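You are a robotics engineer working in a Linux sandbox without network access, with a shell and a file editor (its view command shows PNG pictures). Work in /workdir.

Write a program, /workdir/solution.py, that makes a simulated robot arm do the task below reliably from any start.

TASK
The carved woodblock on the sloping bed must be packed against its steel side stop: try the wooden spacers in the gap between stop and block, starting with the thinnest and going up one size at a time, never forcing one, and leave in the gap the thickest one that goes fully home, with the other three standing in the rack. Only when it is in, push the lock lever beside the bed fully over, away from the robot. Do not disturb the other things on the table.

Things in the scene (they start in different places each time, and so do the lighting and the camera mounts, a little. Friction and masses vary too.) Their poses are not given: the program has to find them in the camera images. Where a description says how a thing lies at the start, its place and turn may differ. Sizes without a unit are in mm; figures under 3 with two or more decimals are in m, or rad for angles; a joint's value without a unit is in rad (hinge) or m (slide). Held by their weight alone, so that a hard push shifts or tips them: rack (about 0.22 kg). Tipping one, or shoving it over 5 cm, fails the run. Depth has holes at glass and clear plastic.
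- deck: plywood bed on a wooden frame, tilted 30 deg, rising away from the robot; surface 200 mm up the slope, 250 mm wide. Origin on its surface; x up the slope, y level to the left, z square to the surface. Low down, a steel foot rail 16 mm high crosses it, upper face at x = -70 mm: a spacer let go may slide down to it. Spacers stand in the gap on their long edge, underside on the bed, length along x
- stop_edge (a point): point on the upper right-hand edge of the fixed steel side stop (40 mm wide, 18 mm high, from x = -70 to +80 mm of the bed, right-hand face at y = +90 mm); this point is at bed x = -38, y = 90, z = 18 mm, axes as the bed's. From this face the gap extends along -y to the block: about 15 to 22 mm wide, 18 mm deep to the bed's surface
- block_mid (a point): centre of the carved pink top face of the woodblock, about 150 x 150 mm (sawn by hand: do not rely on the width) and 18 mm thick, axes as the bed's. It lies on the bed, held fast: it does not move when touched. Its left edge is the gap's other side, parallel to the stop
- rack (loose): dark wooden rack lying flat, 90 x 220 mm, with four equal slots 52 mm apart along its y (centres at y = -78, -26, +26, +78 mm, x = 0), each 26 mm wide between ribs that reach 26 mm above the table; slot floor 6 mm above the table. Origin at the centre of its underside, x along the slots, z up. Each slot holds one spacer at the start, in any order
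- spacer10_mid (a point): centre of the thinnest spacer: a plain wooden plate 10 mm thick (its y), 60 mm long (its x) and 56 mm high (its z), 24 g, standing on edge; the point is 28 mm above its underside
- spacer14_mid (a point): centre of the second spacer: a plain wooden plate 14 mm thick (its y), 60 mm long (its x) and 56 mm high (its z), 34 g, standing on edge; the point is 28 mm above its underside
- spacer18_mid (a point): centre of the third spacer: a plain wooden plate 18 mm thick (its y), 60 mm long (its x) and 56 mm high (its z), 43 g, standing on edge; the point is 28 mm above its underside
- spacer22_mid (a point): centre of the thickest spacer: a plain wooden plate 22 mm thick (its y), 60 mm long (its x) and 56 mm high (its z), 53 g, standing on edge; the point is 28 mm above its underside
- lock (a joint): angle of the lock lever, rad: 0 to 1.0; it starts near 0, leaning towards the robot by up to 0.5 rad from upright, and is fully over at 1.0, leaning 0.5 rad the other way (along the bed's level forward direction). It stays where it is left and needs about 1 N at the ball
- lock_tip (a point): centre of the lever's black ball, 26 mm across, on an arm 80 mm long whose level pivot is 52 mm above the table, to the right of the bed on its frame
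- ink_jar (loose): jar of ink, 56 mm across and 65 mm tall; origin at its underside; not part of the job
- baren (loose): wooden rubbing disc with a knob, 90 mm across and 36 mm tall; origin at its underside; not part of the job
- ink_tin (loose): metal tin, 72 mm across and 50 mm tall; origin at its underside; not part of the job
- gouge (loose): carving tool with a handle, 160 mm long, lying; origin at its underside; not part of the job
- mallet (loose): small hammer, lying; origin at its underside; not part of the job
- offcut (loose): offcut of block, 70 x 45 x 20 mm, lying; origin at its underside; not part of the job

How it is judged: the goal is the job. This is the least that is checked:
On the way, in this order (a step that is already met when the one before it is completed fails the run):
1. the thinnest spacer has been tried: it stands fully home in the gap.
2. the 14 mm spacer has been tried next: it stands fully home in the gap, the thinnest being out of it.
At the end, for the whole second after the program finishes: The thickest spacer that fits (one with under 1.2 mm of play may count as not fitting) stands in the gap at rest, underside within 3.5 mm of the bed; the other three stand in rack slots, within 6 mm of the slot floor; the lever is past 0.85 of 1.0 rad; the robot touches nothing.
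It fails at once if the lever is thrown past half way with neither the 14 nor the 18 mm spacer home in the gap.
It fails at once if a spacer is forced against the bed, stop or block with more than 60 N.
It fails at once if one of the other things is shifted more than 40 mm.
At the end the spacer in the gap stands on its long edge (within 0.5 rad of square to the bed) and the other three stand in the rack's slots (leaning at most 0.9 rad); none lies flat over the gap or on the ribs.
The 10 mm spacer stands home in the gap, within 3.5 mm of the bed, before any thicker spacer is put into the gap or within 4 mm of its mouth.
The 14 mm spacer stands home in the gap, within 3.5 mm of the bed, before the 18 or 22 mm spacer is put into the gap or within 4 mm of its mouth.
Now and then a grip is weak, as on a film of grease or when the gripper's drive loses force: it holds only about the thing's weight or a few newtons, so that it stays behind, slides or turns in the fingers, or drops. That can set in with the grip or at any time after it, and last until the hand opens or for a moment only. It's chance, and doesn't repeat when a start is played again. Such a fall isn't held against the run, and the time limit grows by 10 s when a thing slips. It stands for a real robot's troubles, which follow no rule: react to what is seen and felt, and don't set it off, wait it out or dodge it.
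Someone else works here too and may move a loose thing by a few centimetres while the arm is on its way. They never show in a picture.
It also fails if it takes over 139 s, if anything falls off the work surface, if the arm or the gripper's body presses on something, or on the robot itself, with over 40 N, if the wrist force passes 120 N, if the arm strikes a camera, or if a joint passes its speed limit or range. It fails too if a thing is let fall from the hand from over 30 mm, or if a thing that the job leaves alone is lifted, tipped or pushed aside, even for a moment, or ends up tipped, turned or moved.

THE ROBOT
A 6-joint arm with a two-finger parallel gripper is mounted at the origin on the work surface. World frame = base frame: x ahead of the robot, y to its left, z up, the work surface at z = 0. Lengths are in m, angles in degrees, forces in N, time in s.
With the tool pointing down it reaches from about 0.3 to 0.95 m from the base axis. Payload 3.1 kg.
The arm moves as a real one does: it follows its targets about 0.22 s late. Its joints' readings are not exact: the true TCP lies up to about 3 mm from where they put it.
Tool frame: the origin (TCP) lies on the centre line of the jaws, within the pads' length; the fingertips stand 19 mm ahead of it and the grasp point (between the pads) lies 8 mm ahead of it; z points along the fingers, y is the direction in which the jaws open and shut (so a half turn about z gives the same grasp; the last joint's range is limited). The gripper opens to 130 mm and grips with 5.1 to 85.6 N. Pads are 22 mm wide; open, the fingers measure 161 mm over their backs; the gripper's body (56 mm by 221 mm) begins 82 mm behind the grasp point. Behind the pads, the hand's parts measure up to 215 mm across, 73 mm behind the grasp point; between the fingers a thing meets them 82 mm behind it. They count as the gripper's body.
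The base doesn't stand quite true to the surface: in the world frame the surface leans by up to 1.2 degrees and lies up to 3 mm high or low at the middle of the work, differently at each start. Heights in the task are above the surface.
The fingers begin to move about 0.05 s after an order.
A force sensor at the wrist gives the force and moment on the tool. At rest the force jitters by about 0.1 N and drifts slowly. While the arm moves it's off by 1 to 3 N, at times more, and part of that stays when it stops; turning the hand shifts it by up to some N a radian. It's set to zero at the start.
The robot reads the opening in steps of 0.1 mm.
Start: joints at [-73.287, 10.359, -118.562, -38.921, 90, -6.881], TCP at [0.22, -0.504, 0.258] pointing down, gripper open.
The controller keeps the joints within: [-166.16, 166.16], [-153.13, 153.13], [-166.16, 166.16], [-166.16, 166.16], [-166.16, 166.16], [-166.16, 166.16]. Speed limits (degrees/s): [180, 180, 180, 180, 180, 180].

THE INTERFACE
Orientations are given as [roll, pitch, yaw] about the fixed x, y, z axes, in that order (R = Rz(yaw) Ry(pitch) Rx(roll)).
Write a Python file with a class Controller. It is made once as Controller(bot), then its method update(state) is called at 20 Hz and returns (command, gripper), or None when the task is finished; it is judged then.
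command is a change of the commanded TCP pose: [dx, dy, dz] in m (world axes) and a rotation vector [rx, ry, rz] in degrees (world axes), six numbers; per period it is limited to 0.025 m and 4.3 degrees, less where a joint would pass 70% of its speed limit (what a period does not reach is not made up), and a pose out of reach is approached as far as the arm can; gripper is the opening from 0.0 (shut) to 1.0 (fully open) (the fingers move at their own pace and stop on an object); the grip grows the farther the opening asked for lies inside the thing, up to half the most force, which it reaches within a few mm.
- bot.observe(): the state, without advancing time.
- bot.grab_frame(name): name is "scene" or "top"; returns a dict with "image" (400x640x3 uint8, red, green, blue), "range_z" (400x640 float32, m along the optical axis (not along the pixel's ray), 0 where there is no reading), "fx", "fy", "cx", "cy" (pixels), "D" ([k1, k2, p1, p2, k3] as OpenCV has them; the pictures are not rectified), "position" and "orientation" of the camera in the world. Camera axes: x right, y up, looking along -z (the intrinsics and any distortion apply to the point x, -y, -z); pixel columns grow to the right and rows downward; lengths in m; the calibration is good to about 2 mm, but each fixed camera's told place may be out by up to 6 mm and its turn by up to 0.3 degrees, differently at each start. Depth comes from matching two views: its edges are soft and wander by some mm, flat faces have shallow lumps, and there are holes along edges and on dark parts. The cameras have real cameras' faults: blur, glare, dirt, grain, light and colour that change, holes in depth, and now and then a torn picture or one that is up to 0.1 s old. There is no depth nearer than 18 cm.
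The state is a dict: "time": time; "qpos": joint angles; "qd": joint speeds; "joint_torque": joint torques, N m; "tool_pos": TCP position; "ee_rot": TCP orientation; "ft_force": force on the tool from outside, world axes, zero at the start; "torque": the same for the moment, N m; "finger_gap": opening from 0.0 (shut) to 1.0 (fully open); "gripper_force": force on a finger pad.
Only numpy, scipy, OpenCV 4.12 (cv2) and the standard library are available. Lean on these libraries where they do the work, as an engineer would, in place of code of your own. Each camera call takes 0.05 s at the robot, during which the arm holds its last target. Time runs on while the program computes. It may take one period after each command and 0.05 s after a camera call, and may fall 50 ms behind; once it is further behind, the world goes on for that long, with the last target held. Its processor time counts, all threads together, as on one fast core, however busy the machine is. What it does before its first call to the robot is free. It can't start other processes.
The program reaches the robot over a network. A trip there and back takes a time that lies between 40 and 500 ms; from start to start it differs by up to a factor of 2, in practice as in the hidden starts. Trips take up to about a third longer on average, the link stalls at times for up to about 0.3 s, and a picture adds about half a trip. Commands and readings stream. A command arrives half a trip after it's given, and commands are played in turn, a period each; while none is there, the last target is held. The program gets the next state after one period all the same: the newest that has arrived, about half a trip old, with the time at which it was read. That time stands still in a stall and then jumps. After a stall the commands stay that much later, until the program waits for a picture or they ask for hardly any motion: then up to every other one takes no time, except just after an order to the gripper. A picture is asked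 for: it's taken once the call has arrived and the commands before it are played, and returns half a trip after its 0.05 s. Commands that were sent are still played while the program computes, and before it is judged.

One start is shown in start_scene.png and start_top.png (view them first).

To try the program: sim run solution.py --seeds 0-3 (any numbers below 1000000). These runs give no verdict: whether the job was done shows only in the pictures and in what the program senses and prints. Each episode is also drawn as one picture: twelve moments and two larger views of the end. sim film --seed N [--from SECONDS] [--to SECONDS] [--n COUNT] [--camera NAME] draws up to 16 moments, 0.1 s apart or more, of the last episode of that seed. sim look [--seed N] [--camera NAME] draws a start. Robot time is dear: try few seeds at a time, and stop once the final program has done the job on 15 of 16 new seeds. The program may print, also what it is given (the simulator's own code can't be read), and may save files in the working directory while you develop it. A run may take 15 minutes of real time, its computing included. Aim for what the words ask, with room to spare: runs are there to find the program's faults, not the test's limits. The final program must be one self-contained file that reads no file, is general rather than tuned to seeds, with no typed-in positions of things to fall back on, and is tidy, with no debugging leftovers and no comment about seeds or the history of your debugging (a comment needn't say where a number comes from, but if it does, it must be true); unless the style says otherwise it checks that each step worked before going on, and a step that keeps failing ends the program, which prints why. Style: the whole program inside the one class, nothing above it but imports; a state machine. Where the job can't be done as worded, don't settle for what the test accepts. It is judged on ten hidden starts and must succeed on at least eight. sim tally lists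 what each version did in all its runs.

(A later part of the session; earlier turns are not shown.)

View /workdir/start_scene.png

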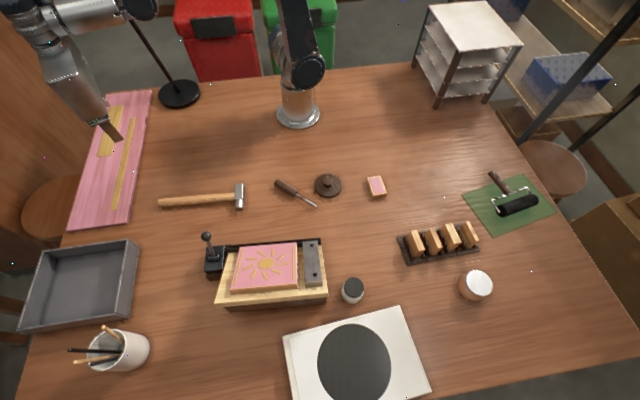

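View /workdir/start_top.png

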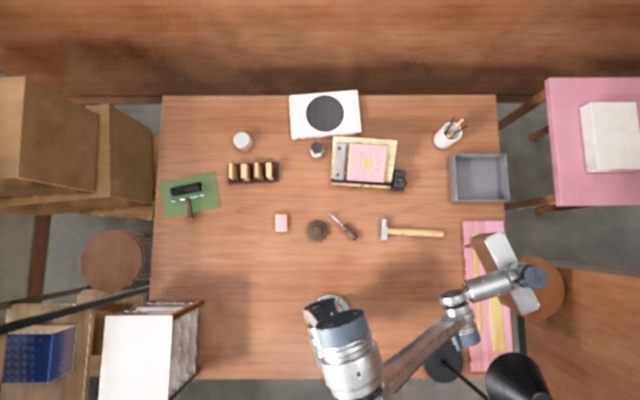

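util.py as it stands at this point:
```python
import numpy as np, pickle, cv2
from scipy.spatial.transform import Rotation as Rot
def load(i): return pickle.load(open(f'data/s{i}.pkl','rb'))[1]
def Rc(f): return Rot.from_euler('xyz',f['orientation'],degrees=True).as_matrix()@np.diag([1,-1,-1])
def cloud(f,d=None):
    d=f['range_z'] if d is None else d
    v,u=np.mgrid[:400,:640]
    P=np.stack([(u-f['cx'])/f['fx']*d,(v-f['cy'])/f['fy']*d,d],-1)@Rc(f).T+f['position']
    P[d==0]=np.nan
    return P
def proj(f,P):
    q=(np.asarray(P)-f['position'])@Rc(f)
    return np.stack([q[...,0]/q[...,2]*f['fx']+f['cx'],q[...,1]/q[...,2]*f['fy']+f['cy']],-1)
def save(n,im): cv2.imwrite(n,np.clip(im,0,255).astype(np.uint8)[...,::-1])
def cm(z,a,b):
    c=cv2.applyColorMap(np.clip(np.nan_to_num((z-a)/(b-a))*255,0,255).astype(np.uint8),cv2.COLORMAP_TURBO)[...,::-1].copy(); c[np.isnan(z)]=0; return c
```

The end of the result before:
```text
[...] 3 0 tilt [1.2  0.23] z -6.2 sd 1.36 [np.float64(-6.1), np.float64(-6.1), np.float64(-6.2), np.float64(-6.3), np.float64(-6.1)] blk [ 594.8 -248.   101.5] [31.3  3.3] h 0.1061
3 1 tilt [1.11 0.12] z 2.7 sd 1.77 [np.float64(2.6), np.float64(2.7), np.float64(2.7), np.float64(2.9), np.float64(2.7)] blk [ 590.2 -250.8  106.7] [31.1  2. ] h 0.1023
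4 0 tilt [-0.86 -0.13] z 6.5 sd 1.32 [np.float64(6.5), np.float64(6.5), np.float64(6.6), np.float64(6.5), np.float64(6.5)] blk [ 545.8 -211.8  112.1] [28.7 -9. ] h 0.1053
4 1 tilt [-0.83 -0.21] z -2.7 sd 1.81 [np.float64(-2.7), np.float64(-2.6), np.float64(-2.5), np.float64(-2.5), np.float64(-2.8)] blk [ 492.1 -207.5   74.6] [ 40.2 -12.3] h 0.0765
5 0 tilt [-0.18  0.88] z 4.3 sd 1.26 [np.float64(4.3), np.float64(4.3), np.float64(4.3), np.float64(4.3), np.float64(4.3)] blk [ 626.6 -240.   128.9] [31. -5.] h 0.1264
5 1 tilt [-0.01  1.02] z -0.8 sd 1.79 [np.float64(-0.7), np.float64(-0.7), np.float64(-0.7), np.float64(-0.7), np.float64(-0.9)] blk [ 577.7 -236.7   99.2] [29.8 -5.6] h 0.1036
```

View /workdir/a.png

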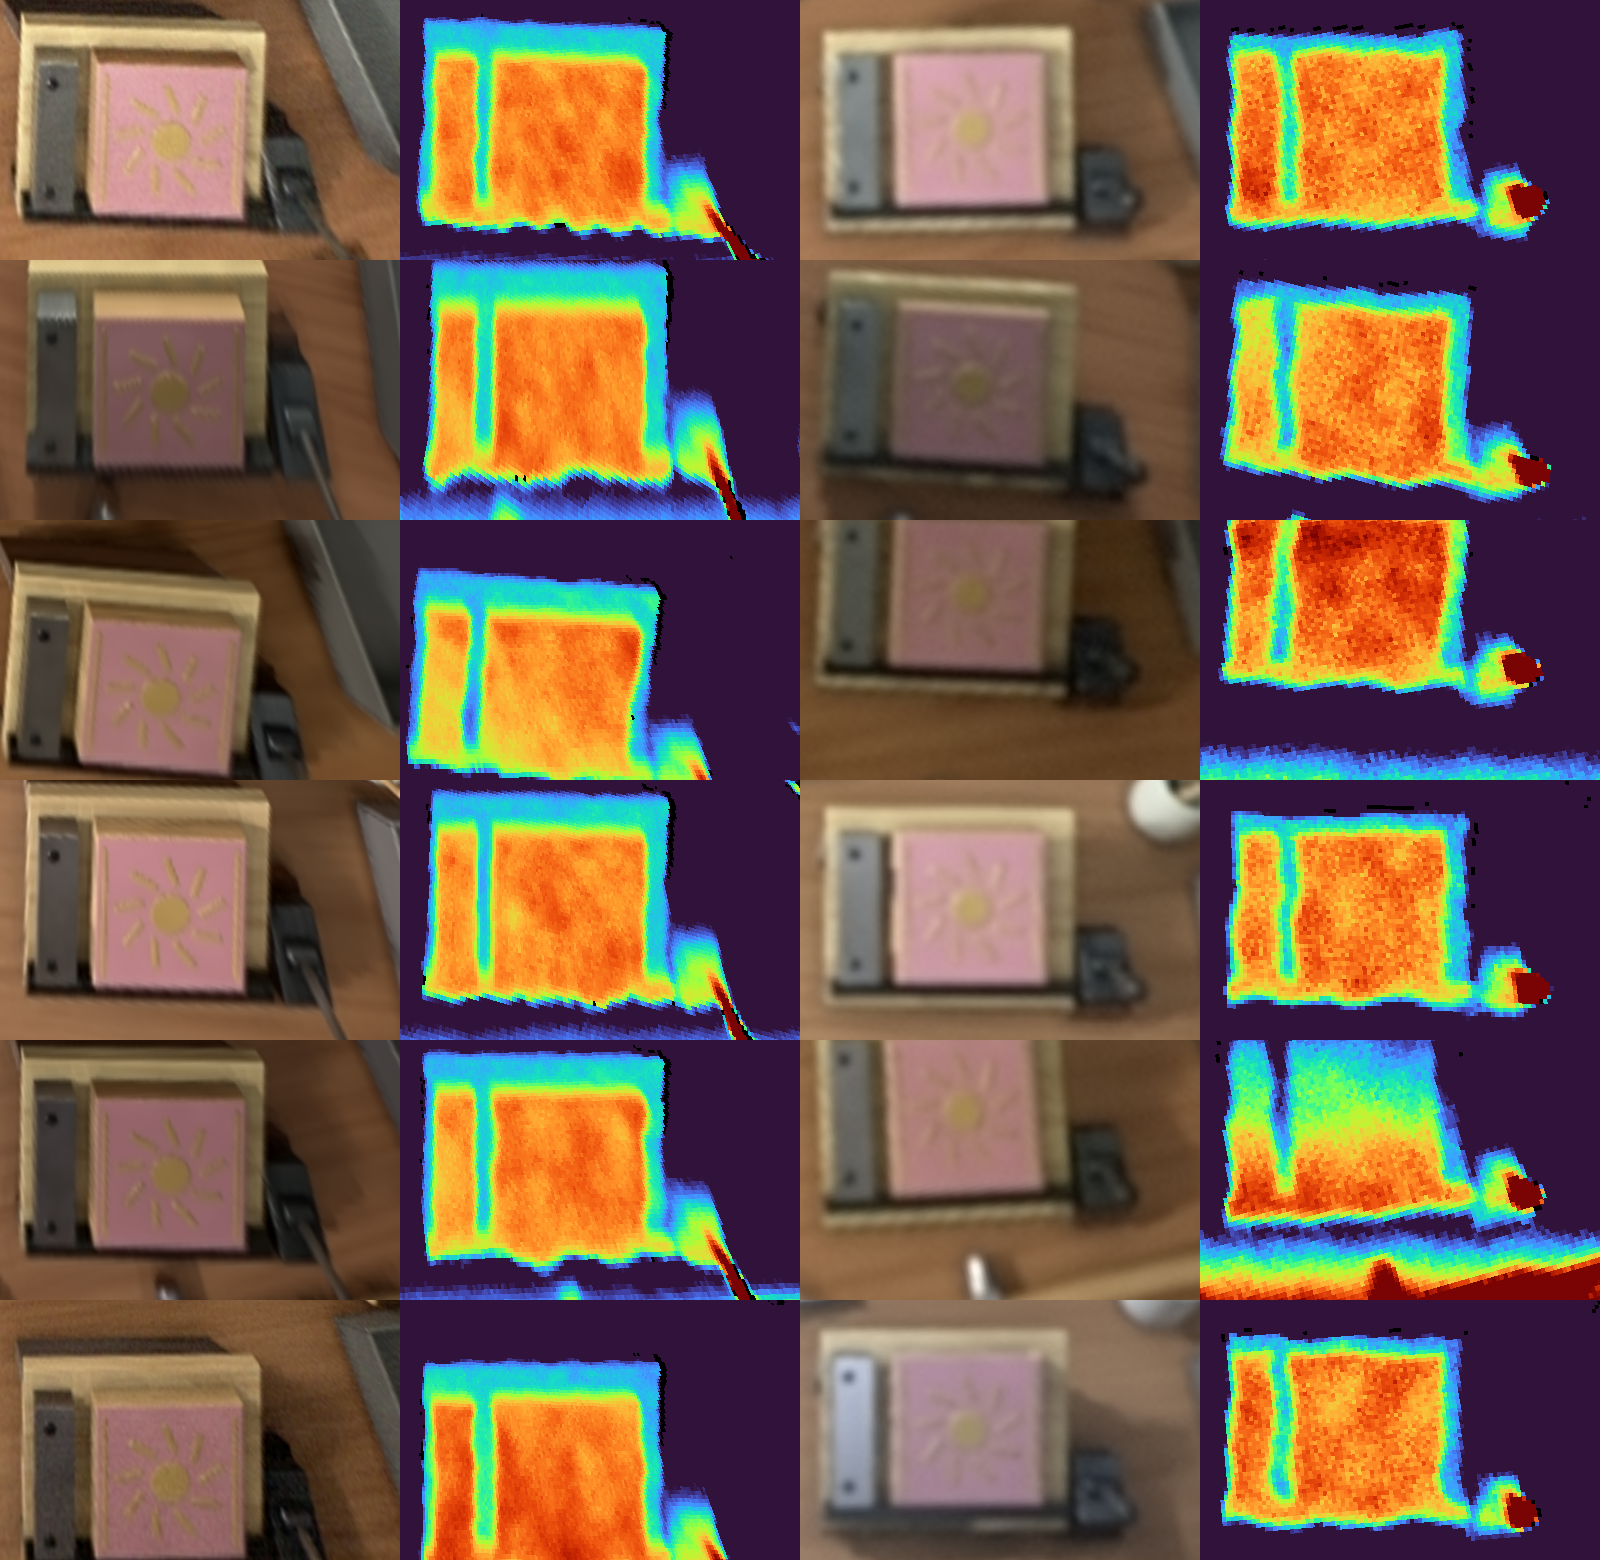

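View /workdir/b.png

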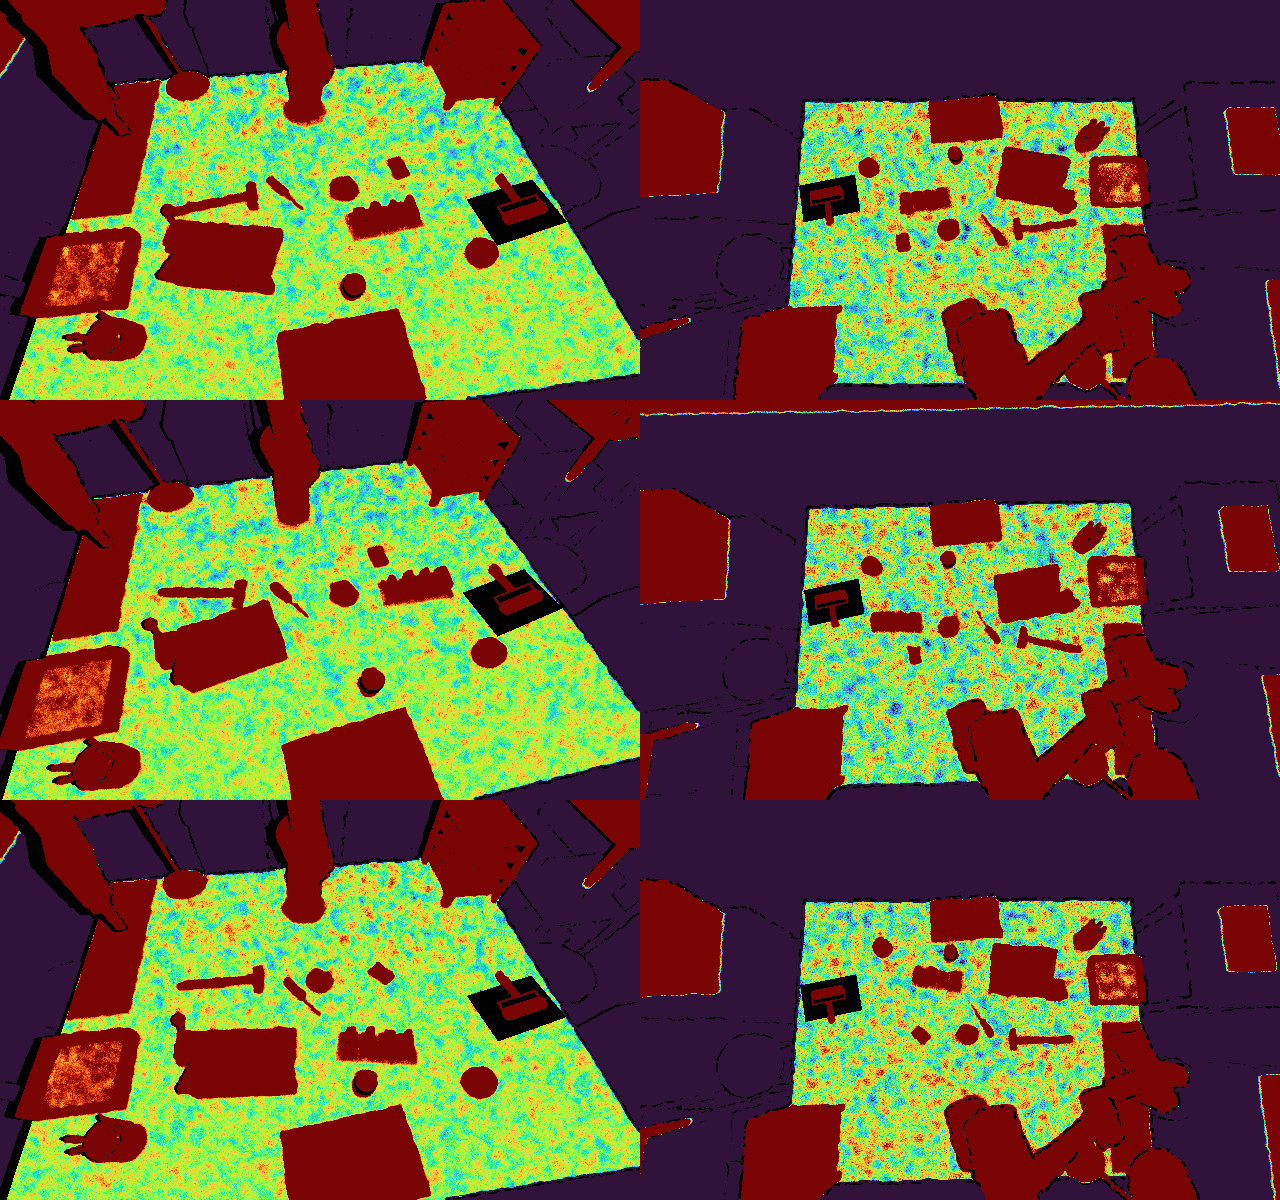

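```bash
cd /workdir; cat > vis.py <<'E'
import cv2
import numpy as np
from scipy import ndimage
from scipy.spatial.transform import Rotation


class Vis:
    SIZES = (10, 14, 18, 22)
    SLOT_Y = (-0.078, -0.026, 0.026, 0.078)
    LENGTH, HEIGHT = 0.060, 0.056
    SLOT_FLOOR, RIB_TOP = 0.006, 0.026
    GAP_DEPTH, STOP_Y, SLOPE = 0.018, 0.090, 30.0

    # ---------------------------------------------------------------- geometry

    @staticmethod
    def pose(x=0.0, y=0.0, z=0.0, roll=0.0, pitch=0.0, yaw=0.0):
        T = np.eye(4)
        T[:3, 3] = x, y, z
        if roll or pitch or yaw:
            T[:3, :3] = Rotation.from_euler("xyz", [roll, pitch, yaw], degrees=True).as_matrix()
        return T

    @staticmethod
    def local(T, points):
        """World points in the frame T."""
        return (points - T[:3, 3]) @ T[:3, :3]

    # ---------------------------------------------------------------- pictures

    def make_view(self, frames):
        """Merge frames of one camera into an image and a world point per pixel."""
        f = frames[0]
        eye = self.pose(*f["position"], *f["orientation"]) @ self.pose(roll=180)
        K = np.array([[f["fx"], 0, f["cx"]], [0, f["fy"], f["cy"]], [0, 0, 1]])
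        depths = np.array([g["range_z"] for g in frames])
        count = (depths > 0).sum(0)
        depth = np.where(count > 0, depths.sum(0) / np.maximum(count, 1), np.nan)
        v, u = np.indices(depth.shape)
        rays = np.dstack([(u - f["cx"]) / f["fx"], (v - f["cy"]) / f["fy"], np.ones(u.shape)])
        points = (rays * depth[..., None]) @ eye[:3, :3].T + eye[:3, 3]
        image = np.median([g["image"] for g in frames], 0).astype(np.float32)
        return dict(eye=eye, K=K, D=np.asarray(f["D"], float), image=image, points=points)

    def project(self, view, points):
        q = self.local(view["eye"], points)
        uv = cv2.projectPoints(q.reshape(-1, 3), np.zeros(3), np.zeros(3), view["K"], view["D"])[0]
        return uv.reshape(*q.shape[:-1], 2)

    def find_table(self, view):
        """Frame of the work surface as this camera sees it."""
        p = view["points"][::3, ::3].reshape(-1, 3)
        p = p[(p[:, 0] > 0.1) & (np.hypot(p[:, 0], p[:, 1]) < 0.9) & (abs(p[:, 2]) < 0.03)]
        A = np.c_[p[:, :2], np.ones(len(p))]
        keep = np.ones(len(p), bool)
        for band in (0.012, 0.008, 0.005, 0.004, 0.004, 0.004, 0.004):
            c = np.linalg.lstsq(A[keep], p[keep, 2], rcond=None)[0]
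            keep = abs(p[:, 2] - A @ c) < band
        return self.pose(z=c[2], roll=np.degrees(c[1]), pitch=-np.degrees(c[0]))

    def faces(self, view, boxes):
        """Outlines of the faces that boxes (frame, low, high, material) turn to the camera."""
        quads, labels = [], []
        for T, low, high, material in boxes:
            eye = self.local(T, view["eye"][:3, 3])
            for a in range(3):
                if low[a] <= eye[a] <= high[a]:
                    continue
                b, c = (a + 1) % 3, (a + 2) % 3
                if low[b] == high[b] or low[c] == high[c]:
                    continue
                q = np.empty((4, 3))
                q[:, a] = high[a] if eye[a] > high[a] else low[a]
                q[:, b] = low[b], high[b], high[b], low[b]
                q[:, c] = low[c], low[c], high[c], high[c]
                quads.append(q @ T[:3, :3].T + T[:3, 3])
                labels.append(1 + 3 * material + a)
        return self.project(view, np.array(quads)), labels

    def fit_model(self, view, model, start, steps, spread, rim=3, rounds=8, hidden=None):
        """Adjust the parameters of a box model until its drawing matches the picture.

        Boxes are listed back to front. Each kind of face gets the flat colour that fits
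        best, so no lighting is assumed. Returns the parameters and the share of the
        picture's variance left unexplained.
        """
        fine = 4
        x, steps = np.array(start, float), np.array(steps, float)
        prior = (steps / np.array(spread)) ** 2
        corners = self.faces(view, model(x))[0].reshape(-1, 2)
        u0, v0 = np.maximum(corners.min(0) - 7, 0).astype(int)
        u1, v1 = (corners.max(0) + 8).astype(int)
        seen = cv2.GaussianBlur(view["image"][v0:v1, u0:u1], (0, 0), 0.6)
        h, w = seen.shape[:2]

        def draw(params, palette):
            canvas = np.zeros((h * fine, w * fine), np.uint8)
            quads, labels = self.faces(view, model(params))
            quads = np.rint(((quads - (u0, v0) + 0.5) * fine - 0.5) * 16).astype(np.int32)
            if palette is not None:
                canvas = cv2.merge([canvas + np.uint8(c) for c in palette[0]])
            for quad, label in zip(quads, labels):
                cv2.fillConvexPoly(canvas, quad, label if palette is None else palette[label], shift=4)
            return canvas

        def soften(canvas):
            small = cv2.resize(canvas, (w, h), interpolation=cv2.INTER_AREA)
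            return cv2.GaussianBlur(small.astype(np.float32), (0, 0), 0.9)

        for _ in range(rounds):
            labels = draw(x, None)
            used = labels[::fine, ::fine] > 0
            grow = ndimage.binary_dilation if rim > 0 else ndimage.binary_erosion
            used = grow(used, iterations=abs(rim))
            if hidden is not None:
                used &= ~hidden[v0:v1, u0:u1]
            kinds = np.flatnonzero(np.bincount(labels.ravel()))
            cover = np.stack([soften(cv2.compare(labels, int(k), cv2.CMP_EQ))[used] for k in kinds], 1) / 255
            target = seen[used]
            weight = np.ones(len(target))
            for _ in range(3):
                A = cover.T * weight
                colours = np.linalg.solve(A @ cover + 0.05 * np.eye(len(kinds)),
                                          A @ target + 0.05 * target.mean(0)).clip(0, 255)
                error = target - cover @ colours
                size = (error ** 2).sum(1)
                noise = np.median(size) + 4
                weight = 1 / (1 + size / (4 * noise))
            palette = np.zeros((64, 3))
            palette[kinds] = colours
            palette = palette.round().tolist()
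            J = np.stack([(soften(draw(x + d, palette)) - soften(draw(x - d, palette)))[used].ravel() / 2
                          for d in np.diag(steps)], 1)
            A = J.T * (np.repeat(weight, 3) / (4 * noise))
            move = np.linalg.solve(A @ J + np.diag(prior), A @ error.ravel() - prior * (x - start) / steps)
            x += 1.3 * move.clip(-3, 3) * steps
            if abs(move).max() < 0.08:
                break
        self.dbg = (seen, soften(draw(x, palette)), used)
        return x, size.mean() / target.var(0).sum()

    def height_map(self, view, table, cell):
        """Plan view of the heights above the table within reach; rows run along x."""
        p = self.local(table, view["points"].reshape(-1, 3))
        p = p[(p[:, 0] > 0.2) & (p[:, 0] < 0.9) & (abs(p[:, 1]) < 0.65) & (p[:, 2] > -0.02)]
        return p

    def bed_frame(self, table, x, y, z, yaw):
        return table @ self.pose(x, y, z, pitch=-self.SLOPE, yaw=yaw)

    def bed_boxes(self, T, gap, right, far):
        top, stop = self.GAP_DEPTH, self.STOP_Y
        boxes = [(T, (-0.070, right, 0), (far, stop - gap, top), 3),
                 (T, (-0.070, stop, 0), (0.080, stop + 0.040, top), 4)]
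        if self.local(T, self.eye_pos)[1] < stop:
            boxes.reverse()
        return [(T, (-0.080, -0.110, 0), (0.100, 0.138, 0), 0),
                (T, (-0.070, stop - gap, 0), (0.080, stop, 0), 1),
                (T, (-0.082, -0.110, 0), (-0.070, 0.138, 0.016), 2)] + boxes

    def find_bed(self, view, table):
        """Bed (x, y, z, yaw) on the table and the gap's width: the large 30 degree slope."""
        p = self.local(table, view["points"])
        valid = np.isfinite(p[..., 0])
        smooth = cv2.blur(np.nan_to_num(p), (7, 7)) / np.maximum(cv2.blur(valid * 1.0, (7, 7)), 1e-6)[..., None]
        smooth = smooth[::2, ::2]
        normal = np.cross(np.gradient(smooth, axis=0), np.gradient(smooth, axis=1))
        normal /= np.linalg.norm(normal, axis=2, keepdims=True) + 1e-12
        tilt = np.degrees(np.arccos(normal[..., 2]))
        sloping = ((abs(tilt - self.SLOPE) < 10) & (normal[..., 0] < -0.25) & (smooth[..., 0] > 0.2)
                   & (smooth[..., 2] > 0.03) & (smooth[..., 2] < 0.25))
        regions, n = ndimage.label(ndimage.binary_opening(sloping))
        if n == 0:
            return None
        face = ndimage.binary_fill_holes(regions == 1 + np.argmax(np.bincount(regions.ravel())[1:]))
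        centre = smooth[face].mean(0)
        up = normal[face].mean(0)
        yaw0 = np.degrees(np.arctan2(-up[1], -up[0]))

        cell = 0.003
        a, b = np.mgrid[-0.06:0.1:cell, -0.105:0.14:cell]
        template = ((a < 0.08) & (((b > -0.08) & (b < 0.072)) | ((b > 0.09) & (b < 0.13)))).astype(np.float32)
        template = cv2.GaussianBlur(template, (0, 0), 1.2)
        grid = np.stack(np.mgrid[-0.12:0.15:cell, -0.16:0.2:cell, 0:1], -1)[:, :, 0]
        best = (-1,)
        for yaw in yaw0 + np.arange(-8, 8.1, 2):
            T = self.bed_frame(table, *centre, yaw)
            uv = self.project(view, grid @ T[:3, :3].T + T[:3, 3]).astype(np.float32)
            relief = self.local(T, cv2.remap(view["points"], uv, None, cv2.INTER_NEAREST))[..., 2]
            relief = np.nan_to_num(relief, nan=-0.009).clip(-0.02, 0.004).astype(np.float32)
            _, score, _, (j, i) = cv2.minMaxLoc(cv2.matchTemplate(relief, template, cv2.TM_CCOEFF_NORMED))
            if score > best[0]:
                origin = T @ self.pose(*(grid[i, j] - (a[0, 0], b[0, 0], self.GAP_DEPTH)))
                best = (score, *self.local(table, origin[:3, 3]), yaw)
        score, x, y, z, yaw = best
        self.coarse = best
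        if score < 0.5:
            return None

        self.eye_pos = view["eye"][:3, 3]
        shape = [0.0185, -0.08, 0.08]
        near = view["points"][np.linalg.norm(p - centre, axis=2) < 0.15]
        for rounds in (4, 5):
            T = self.bed_frame(table, x, y, z, yaw)
            q = self.local(T, near)
            lift = np.median(q[(abs(q[:, 0] - 0.005) < 0.06) & (abs(q[:, 1] + 0.005) < 0.06), 2]) - self.GAP_DEPTH

            def place(k):
                return (*self.local(table, (T @ self.pose(k[0], k[1], lift))[:3, 3]), k[2])

            k, misfit = self.fit_model(
                view, lambda k: self.bed_boxes(self.bed_frame(table, *place(k)), *k[3:]),
                [0, 0, yaw, *shape], [0.0015, 0.001, 0.7, 0.001, 0.001, 0.0015],
                [0.01, 0.01, 5, 0.004, 0.01, 0.002], rim=-1, rounds=rounds)
            (x, y, z, yaw), shape = place(k), k[3:]
        self.extra = shape, misfit
        return np.array([x, y, z, yaw, shape[0]])

    def rack_boxes(self, view, T, spacers):
        """Rack with the spacers {slot: (x, y offset, thickness)} that stand in it."""
        eye_y = self.local(T, view["eye"][:3, 3])[1]
        boxes = []
        for slot, y in enumerate(self.SLOT_Y):
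            for rib in (y - 0.016, y + 0.016):
                boxes.append((T, (-0.035, rib - 0.003, self.SLOT_FLOOR), (0.035, rib + 0.003, self.RIB_TOP), 1))
            if slot in spacers:
                dx, dy, t = spacers[slot]
                boxes.append((T, (dx - self.LENGTH / 2, y + dy - t / 2, self.SLOT_FLOOR),
                              (dx + self.LENGTH / 2, y + dy + t / 2, self.SLOT_FLOOR + self.HEIGHT), 2))
        boxes.sort(key=lambda box: -abs((box[1][1] + box[2][1]) / 2 - eye_y))
        return [(T, (-0.045, -0.110, 0), (0.045, 0.110, self.SLOT_FLOOR), 0)] + boxes

    def search_rack(self, view, table, slots, middle, reach, yaws):
        """Rough (x, y, yaw) of the rack: a row of light, high bars with dark between them."""
        cell, top = 0.003, self.SLOT_FLOOR + self.HEIGHT
        grid = np.stack(np.mgrid[-reach[0]:reach[0]:cell, -reach[1]:reach[1]:cell, 0:1], -1)[:, :, 0]
        grid += (*middle, top)
        uv = self.project(view, grid @ table[:3, :3].T + table[:3, 3]).astype(np.float32)
        height = np.nan_to_num(self.local(table, cv2.remap(view["points"], uv, None, cv2.INTER_NEAREST))[..., 2])
        height = np.where(height > top + 0.02, 0.025, height).astype(np.float32)
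        light = cv2.remap(view["image"], uv, None, cv2.INTER_LINEAR)[..., 1]
        a, b = np.mgrid[-40:41, -40:41] * cell
        best = (-1,)
        for yaw in yaws:
            c, s = np.cos(np.radians(yaw)), np.sin(np.radians(yaw))
            x, y = c * a + s * b, c * b - s * a
            bars = sum((abs(x) < 0.03) & (abs(y - self.SLOT_Y[i]) < 0.008) for i in slots)
            bars = cv2.GaussianBlur(bars.astype(np.float32), (0, 0), 1.0)
            score = 1
            for picture, half, floor in ((height, 0.05, 0.008), (light, 0.034, 5.0)):
                mask = ((abs(x) < half) & (abs(y) < half + 0.062)).astype(np.float32)
                mask /= mask.sum()
                pattern = bars - (bars * mask).sum()
                pattern *= mask / np.sqrt((pattern ** 2 * mask).sum())
                spread = cv2.filter2D(picture ** 2, -1, mask) - cv2.filter2D(picture, -1, mask) ** 2
                score = score * (cv2.filter2D(picture, -1, pattern) / np.sqrt(abs(spread) + floor ** 2)).clip(0)
            _, peak, _, (j, i) = cv2.minMaxLoc(score)
            best = max(best, (peak, *grid[i, j, :2], yaw))
        return best
E
cat > t1.py <<'E'
from util import *; from vis import Vis; import time
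cv2.setNumThreads(1); np.set_printoptions(suppress=True,precision=2,linewidth=200)
V=Vis(); rows=[]
def pan(d,W=800,H=260):
    a=np.hstack([d[0],d[1]*(.6+.4*d[2][...,None])]); return cv2.resize(a,(W,H),interpolation=cv2.INTER_CUBIC)
r2=[]
for i in range(6):
    fr=load(i); row=[];rr=[]
    for k in (0,1):
        t0=time.process_time(); v=V.make_view(fr[k::2][:2]); tb=V.find_table(v); t1=time.process_time()
        b=V.find_bed(v,tb); t2=time.process_time(); row.append(pan(V.dbg))
        c=V.search_rack(v,tb,range(4),(.55,0),(.36,.66),np.arange(-36,37,6)); t3=time.process_time()
        m=lambda q:V.rack_boxes(v,tb@V.pose(q[0],q[1],yaw=q[2]),{s:q[3+3*s:6+3*s] for s in range(4)})
        q,mf=V.fit_model(v,m,[*c[1:]]+[0,0,.016]*4,[.001,.001,.7]+[.001,.001,.0015]*4,[.01,.01,5]+[.002,.002,.006]*4); t4=time.process_time(); rr.append(pan(V.dbg,800,200))
        print(i,k,'bed',b*[1e3,1e3,1e3,1,1e3],np.array(V.coarse)*[1,1e3,1e3,1e3,1],V.extra[0][1:]*1e3,round(V.extra[1],3),'t',np.diff([t0,t1,t2,t3,t4]))
        print('      rack',np.array(c)*[1,1e3,1e3,1],q[:3]*[1e3,1e3,1],*(q[3:].reshape(4,3).T*1e3).round(1),round(mf,3))
    rows.append(np.hstack(row)); r2.append(np.hstack(rr))
save('a.png',np.vstack(rows));save('b.png',np.vstack(r2))
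E
OPENBLAS_NUM_THREADS=1 python3 t1.py
```

View /workdir/a.png

View /workdir/b.png

```text
0 0 bed [ 556.15 -266.61   85.24  -11.23   16.87] [   0.96  565.56 -267.2    91.03  -11.54] [-80.97  81.29] 0.098 t [0.04 0.13 0.36 0.14]
      rack [  0.52 487.   189.     6.  ] [485.33 185.88   7.27] [-0.  -3.8  1.6  0.9] [6.  5.7 3.7 3.6] [22.2 18.4 11.4 14.2] 0.067
0 1 bed [ 564.59 -265.05   85.74  -11.14   19.15] [   0.94  565.87 -266.16   84.81  -10.66] [-70.97  78.8 ] 0.168 t [0.02 0.07 0.35 0.11]
      rack [  0.62 490.   192.     6.  ] [491.17 187.86   6.8 ] [ 1.8 -2.1  2.5  2. ] [5.5 5.  3.  3.1] [21.7 17.7 12.2 16.8] 0.201
1 0 bed [ 501.1  -249.73   84.41   11.     21.2 ] [   0.95  514.28 -248.19   93.41   10.49] [-92.99  75.87] 0.292 t [0.02 0.12 0.35 0.14]
      rack [  0.48 412.   321.    -6.  ] [406.78 323.92  -1.12] [ 1.2  0.4 -1.2 -1.6] [-2.1 -1.  -0.3 -0.4] [10.  18.4 14.2 23.6] 0.038
1 1 bed [ 499.76 -242.78   87.26   10.55   18.52] [   0.94  502.07 -240.44   86.93    9.96] [-80.42  75.31] 0.14 t [0.02 0.09 0.34 0.11]
      rack [  0.64 403.   330.     0.  ] [398.74 331.88  -0.85] [4.3 4.3 2.7 3.4] [-1.  -0.3  0.1 -0.2] [11.8 18.9 15.2 24.4] 0.038
2 0 bed [ 536.59 -260.11   85.27   -9.11   14.34] [   0.96  545.17 -260.53   89.42  -10.63] [-82.34  81.81] 0.124 t [0.02 0.11 0.36 0.11]
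      rack [  0.51 400.   315.   -12.  ] [400.44 314.03  -9.81] [-2.5 -2.7 -0.6  1.4] [3.3 2.3 3.3 2.3] [21.9 10.3 14.1 18.3] 0.072
2 1 bed [ 549.13 -262.36   87.47   -9.47   19.32] [   0.94  548.38 -263.19   86.19  -10.56] [-83.79  77.38] 0.272 t [0.02 0.08 0.37 0.09]
      rack [  0.64 406.   312.   -12.  ] [406.58 310.22 -10.17] [-0.3 -1.4  0.7  2.2] [4.  2.8 3.9 2.9] [22.3 12.5 15.9 19.9] 0.098
3 0 bed [ 600.22 -244.05   86.16    2.21   19.75] [   0.96  608.08 -243.1    91.67    1.74] [-78.33  81.3 ] 0.189 t [0.02 0.14 0.37 0.15]
      rack [  0.55 457.   240.   -12.  ] [452.24 238.22  -6.88] [-0.4 -2.5 -1.3 -0.9] [3.  3.8 5.6 4.7] [12.9 22.7 11.7 18.9] 0.05
3 1 bed [ 599.94 -247.77   86.13    1.91   18.57] [   0.94  600.98 -246.82   84.91    1.07] [-70.51  80.46] 0.193 t [0.02 0.07 0.37 0.12]
      rack [  0.67 451.   237.    -6.  ] [450.97 231.66  -7.36] [2.3 0.9 1.8 1. ] [4.6 5.2 6.5 4.9] [14.6 25.1 14.2 20.3] 0.066
4 0 bed [ 545.03 -208.22   83.7    -9.24   21.24] [   0.96  553.24 -209.63   87.85  -10.  ] [-79.93  81.75] 0.122 t [0.02 0.13 0.36 0.14]
      rack [  0.48 487.   297.    -6.  ] [483.39 296.15  -6.47] [ 0.2 -3.1  1.4  2.4] [4.3 3.8 3.7 3. ] [10.5  9.5 17.6 23.7] 0.062
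4 1 bed [ 545.45 -208.26   86.31   -9.93   20.52] [   0.94  547.61 -211.08   85.58   -9.98] [-71.77  76.93] 0.254 t [0.02 0.09 0.34 0.1 ]
      rack [  0.56 484.   297.    -6.  ] [482.36 294.33  -7.56] [ 1.1 -1.   3.   2. ] [5.3 5.  5.5 4.2] [10.8 10.9 21.2 25.8] 0.089
5 0 bed [ 588.24 -228.58   84.97   -4.23   17.39] [   0.97  596.49 -229.63   90.48   -4.96] [-82.97  84.28] 0.182 t [0.02 0.12 0.37 0.14]
      rack [  0.61 583.   141.   -12.  ] [578.6  137.31 -10.14] [-2.1 -0.8  3.8  0.6] [5.4 3.6 4.3 3.7] [17.3 13.8 22.2 10.6] 0.057
5 1 bed [ 588.88 -226.92   89.     -5.04   18.11] [   0.95  585.97 -227.09   85.86   -7.74] [-73.59  82.18] 0.398 t [0.02 0.09 0.35 0.1 ]
      rack [  0.69 574.   144.   -12.  ] [571.25 137.52 -11.41] [1.9 1.7 7.  2.9] [8.4 6.8 8.2 7.4] [18.4 13.9 23.9 14.3] 0.085
```

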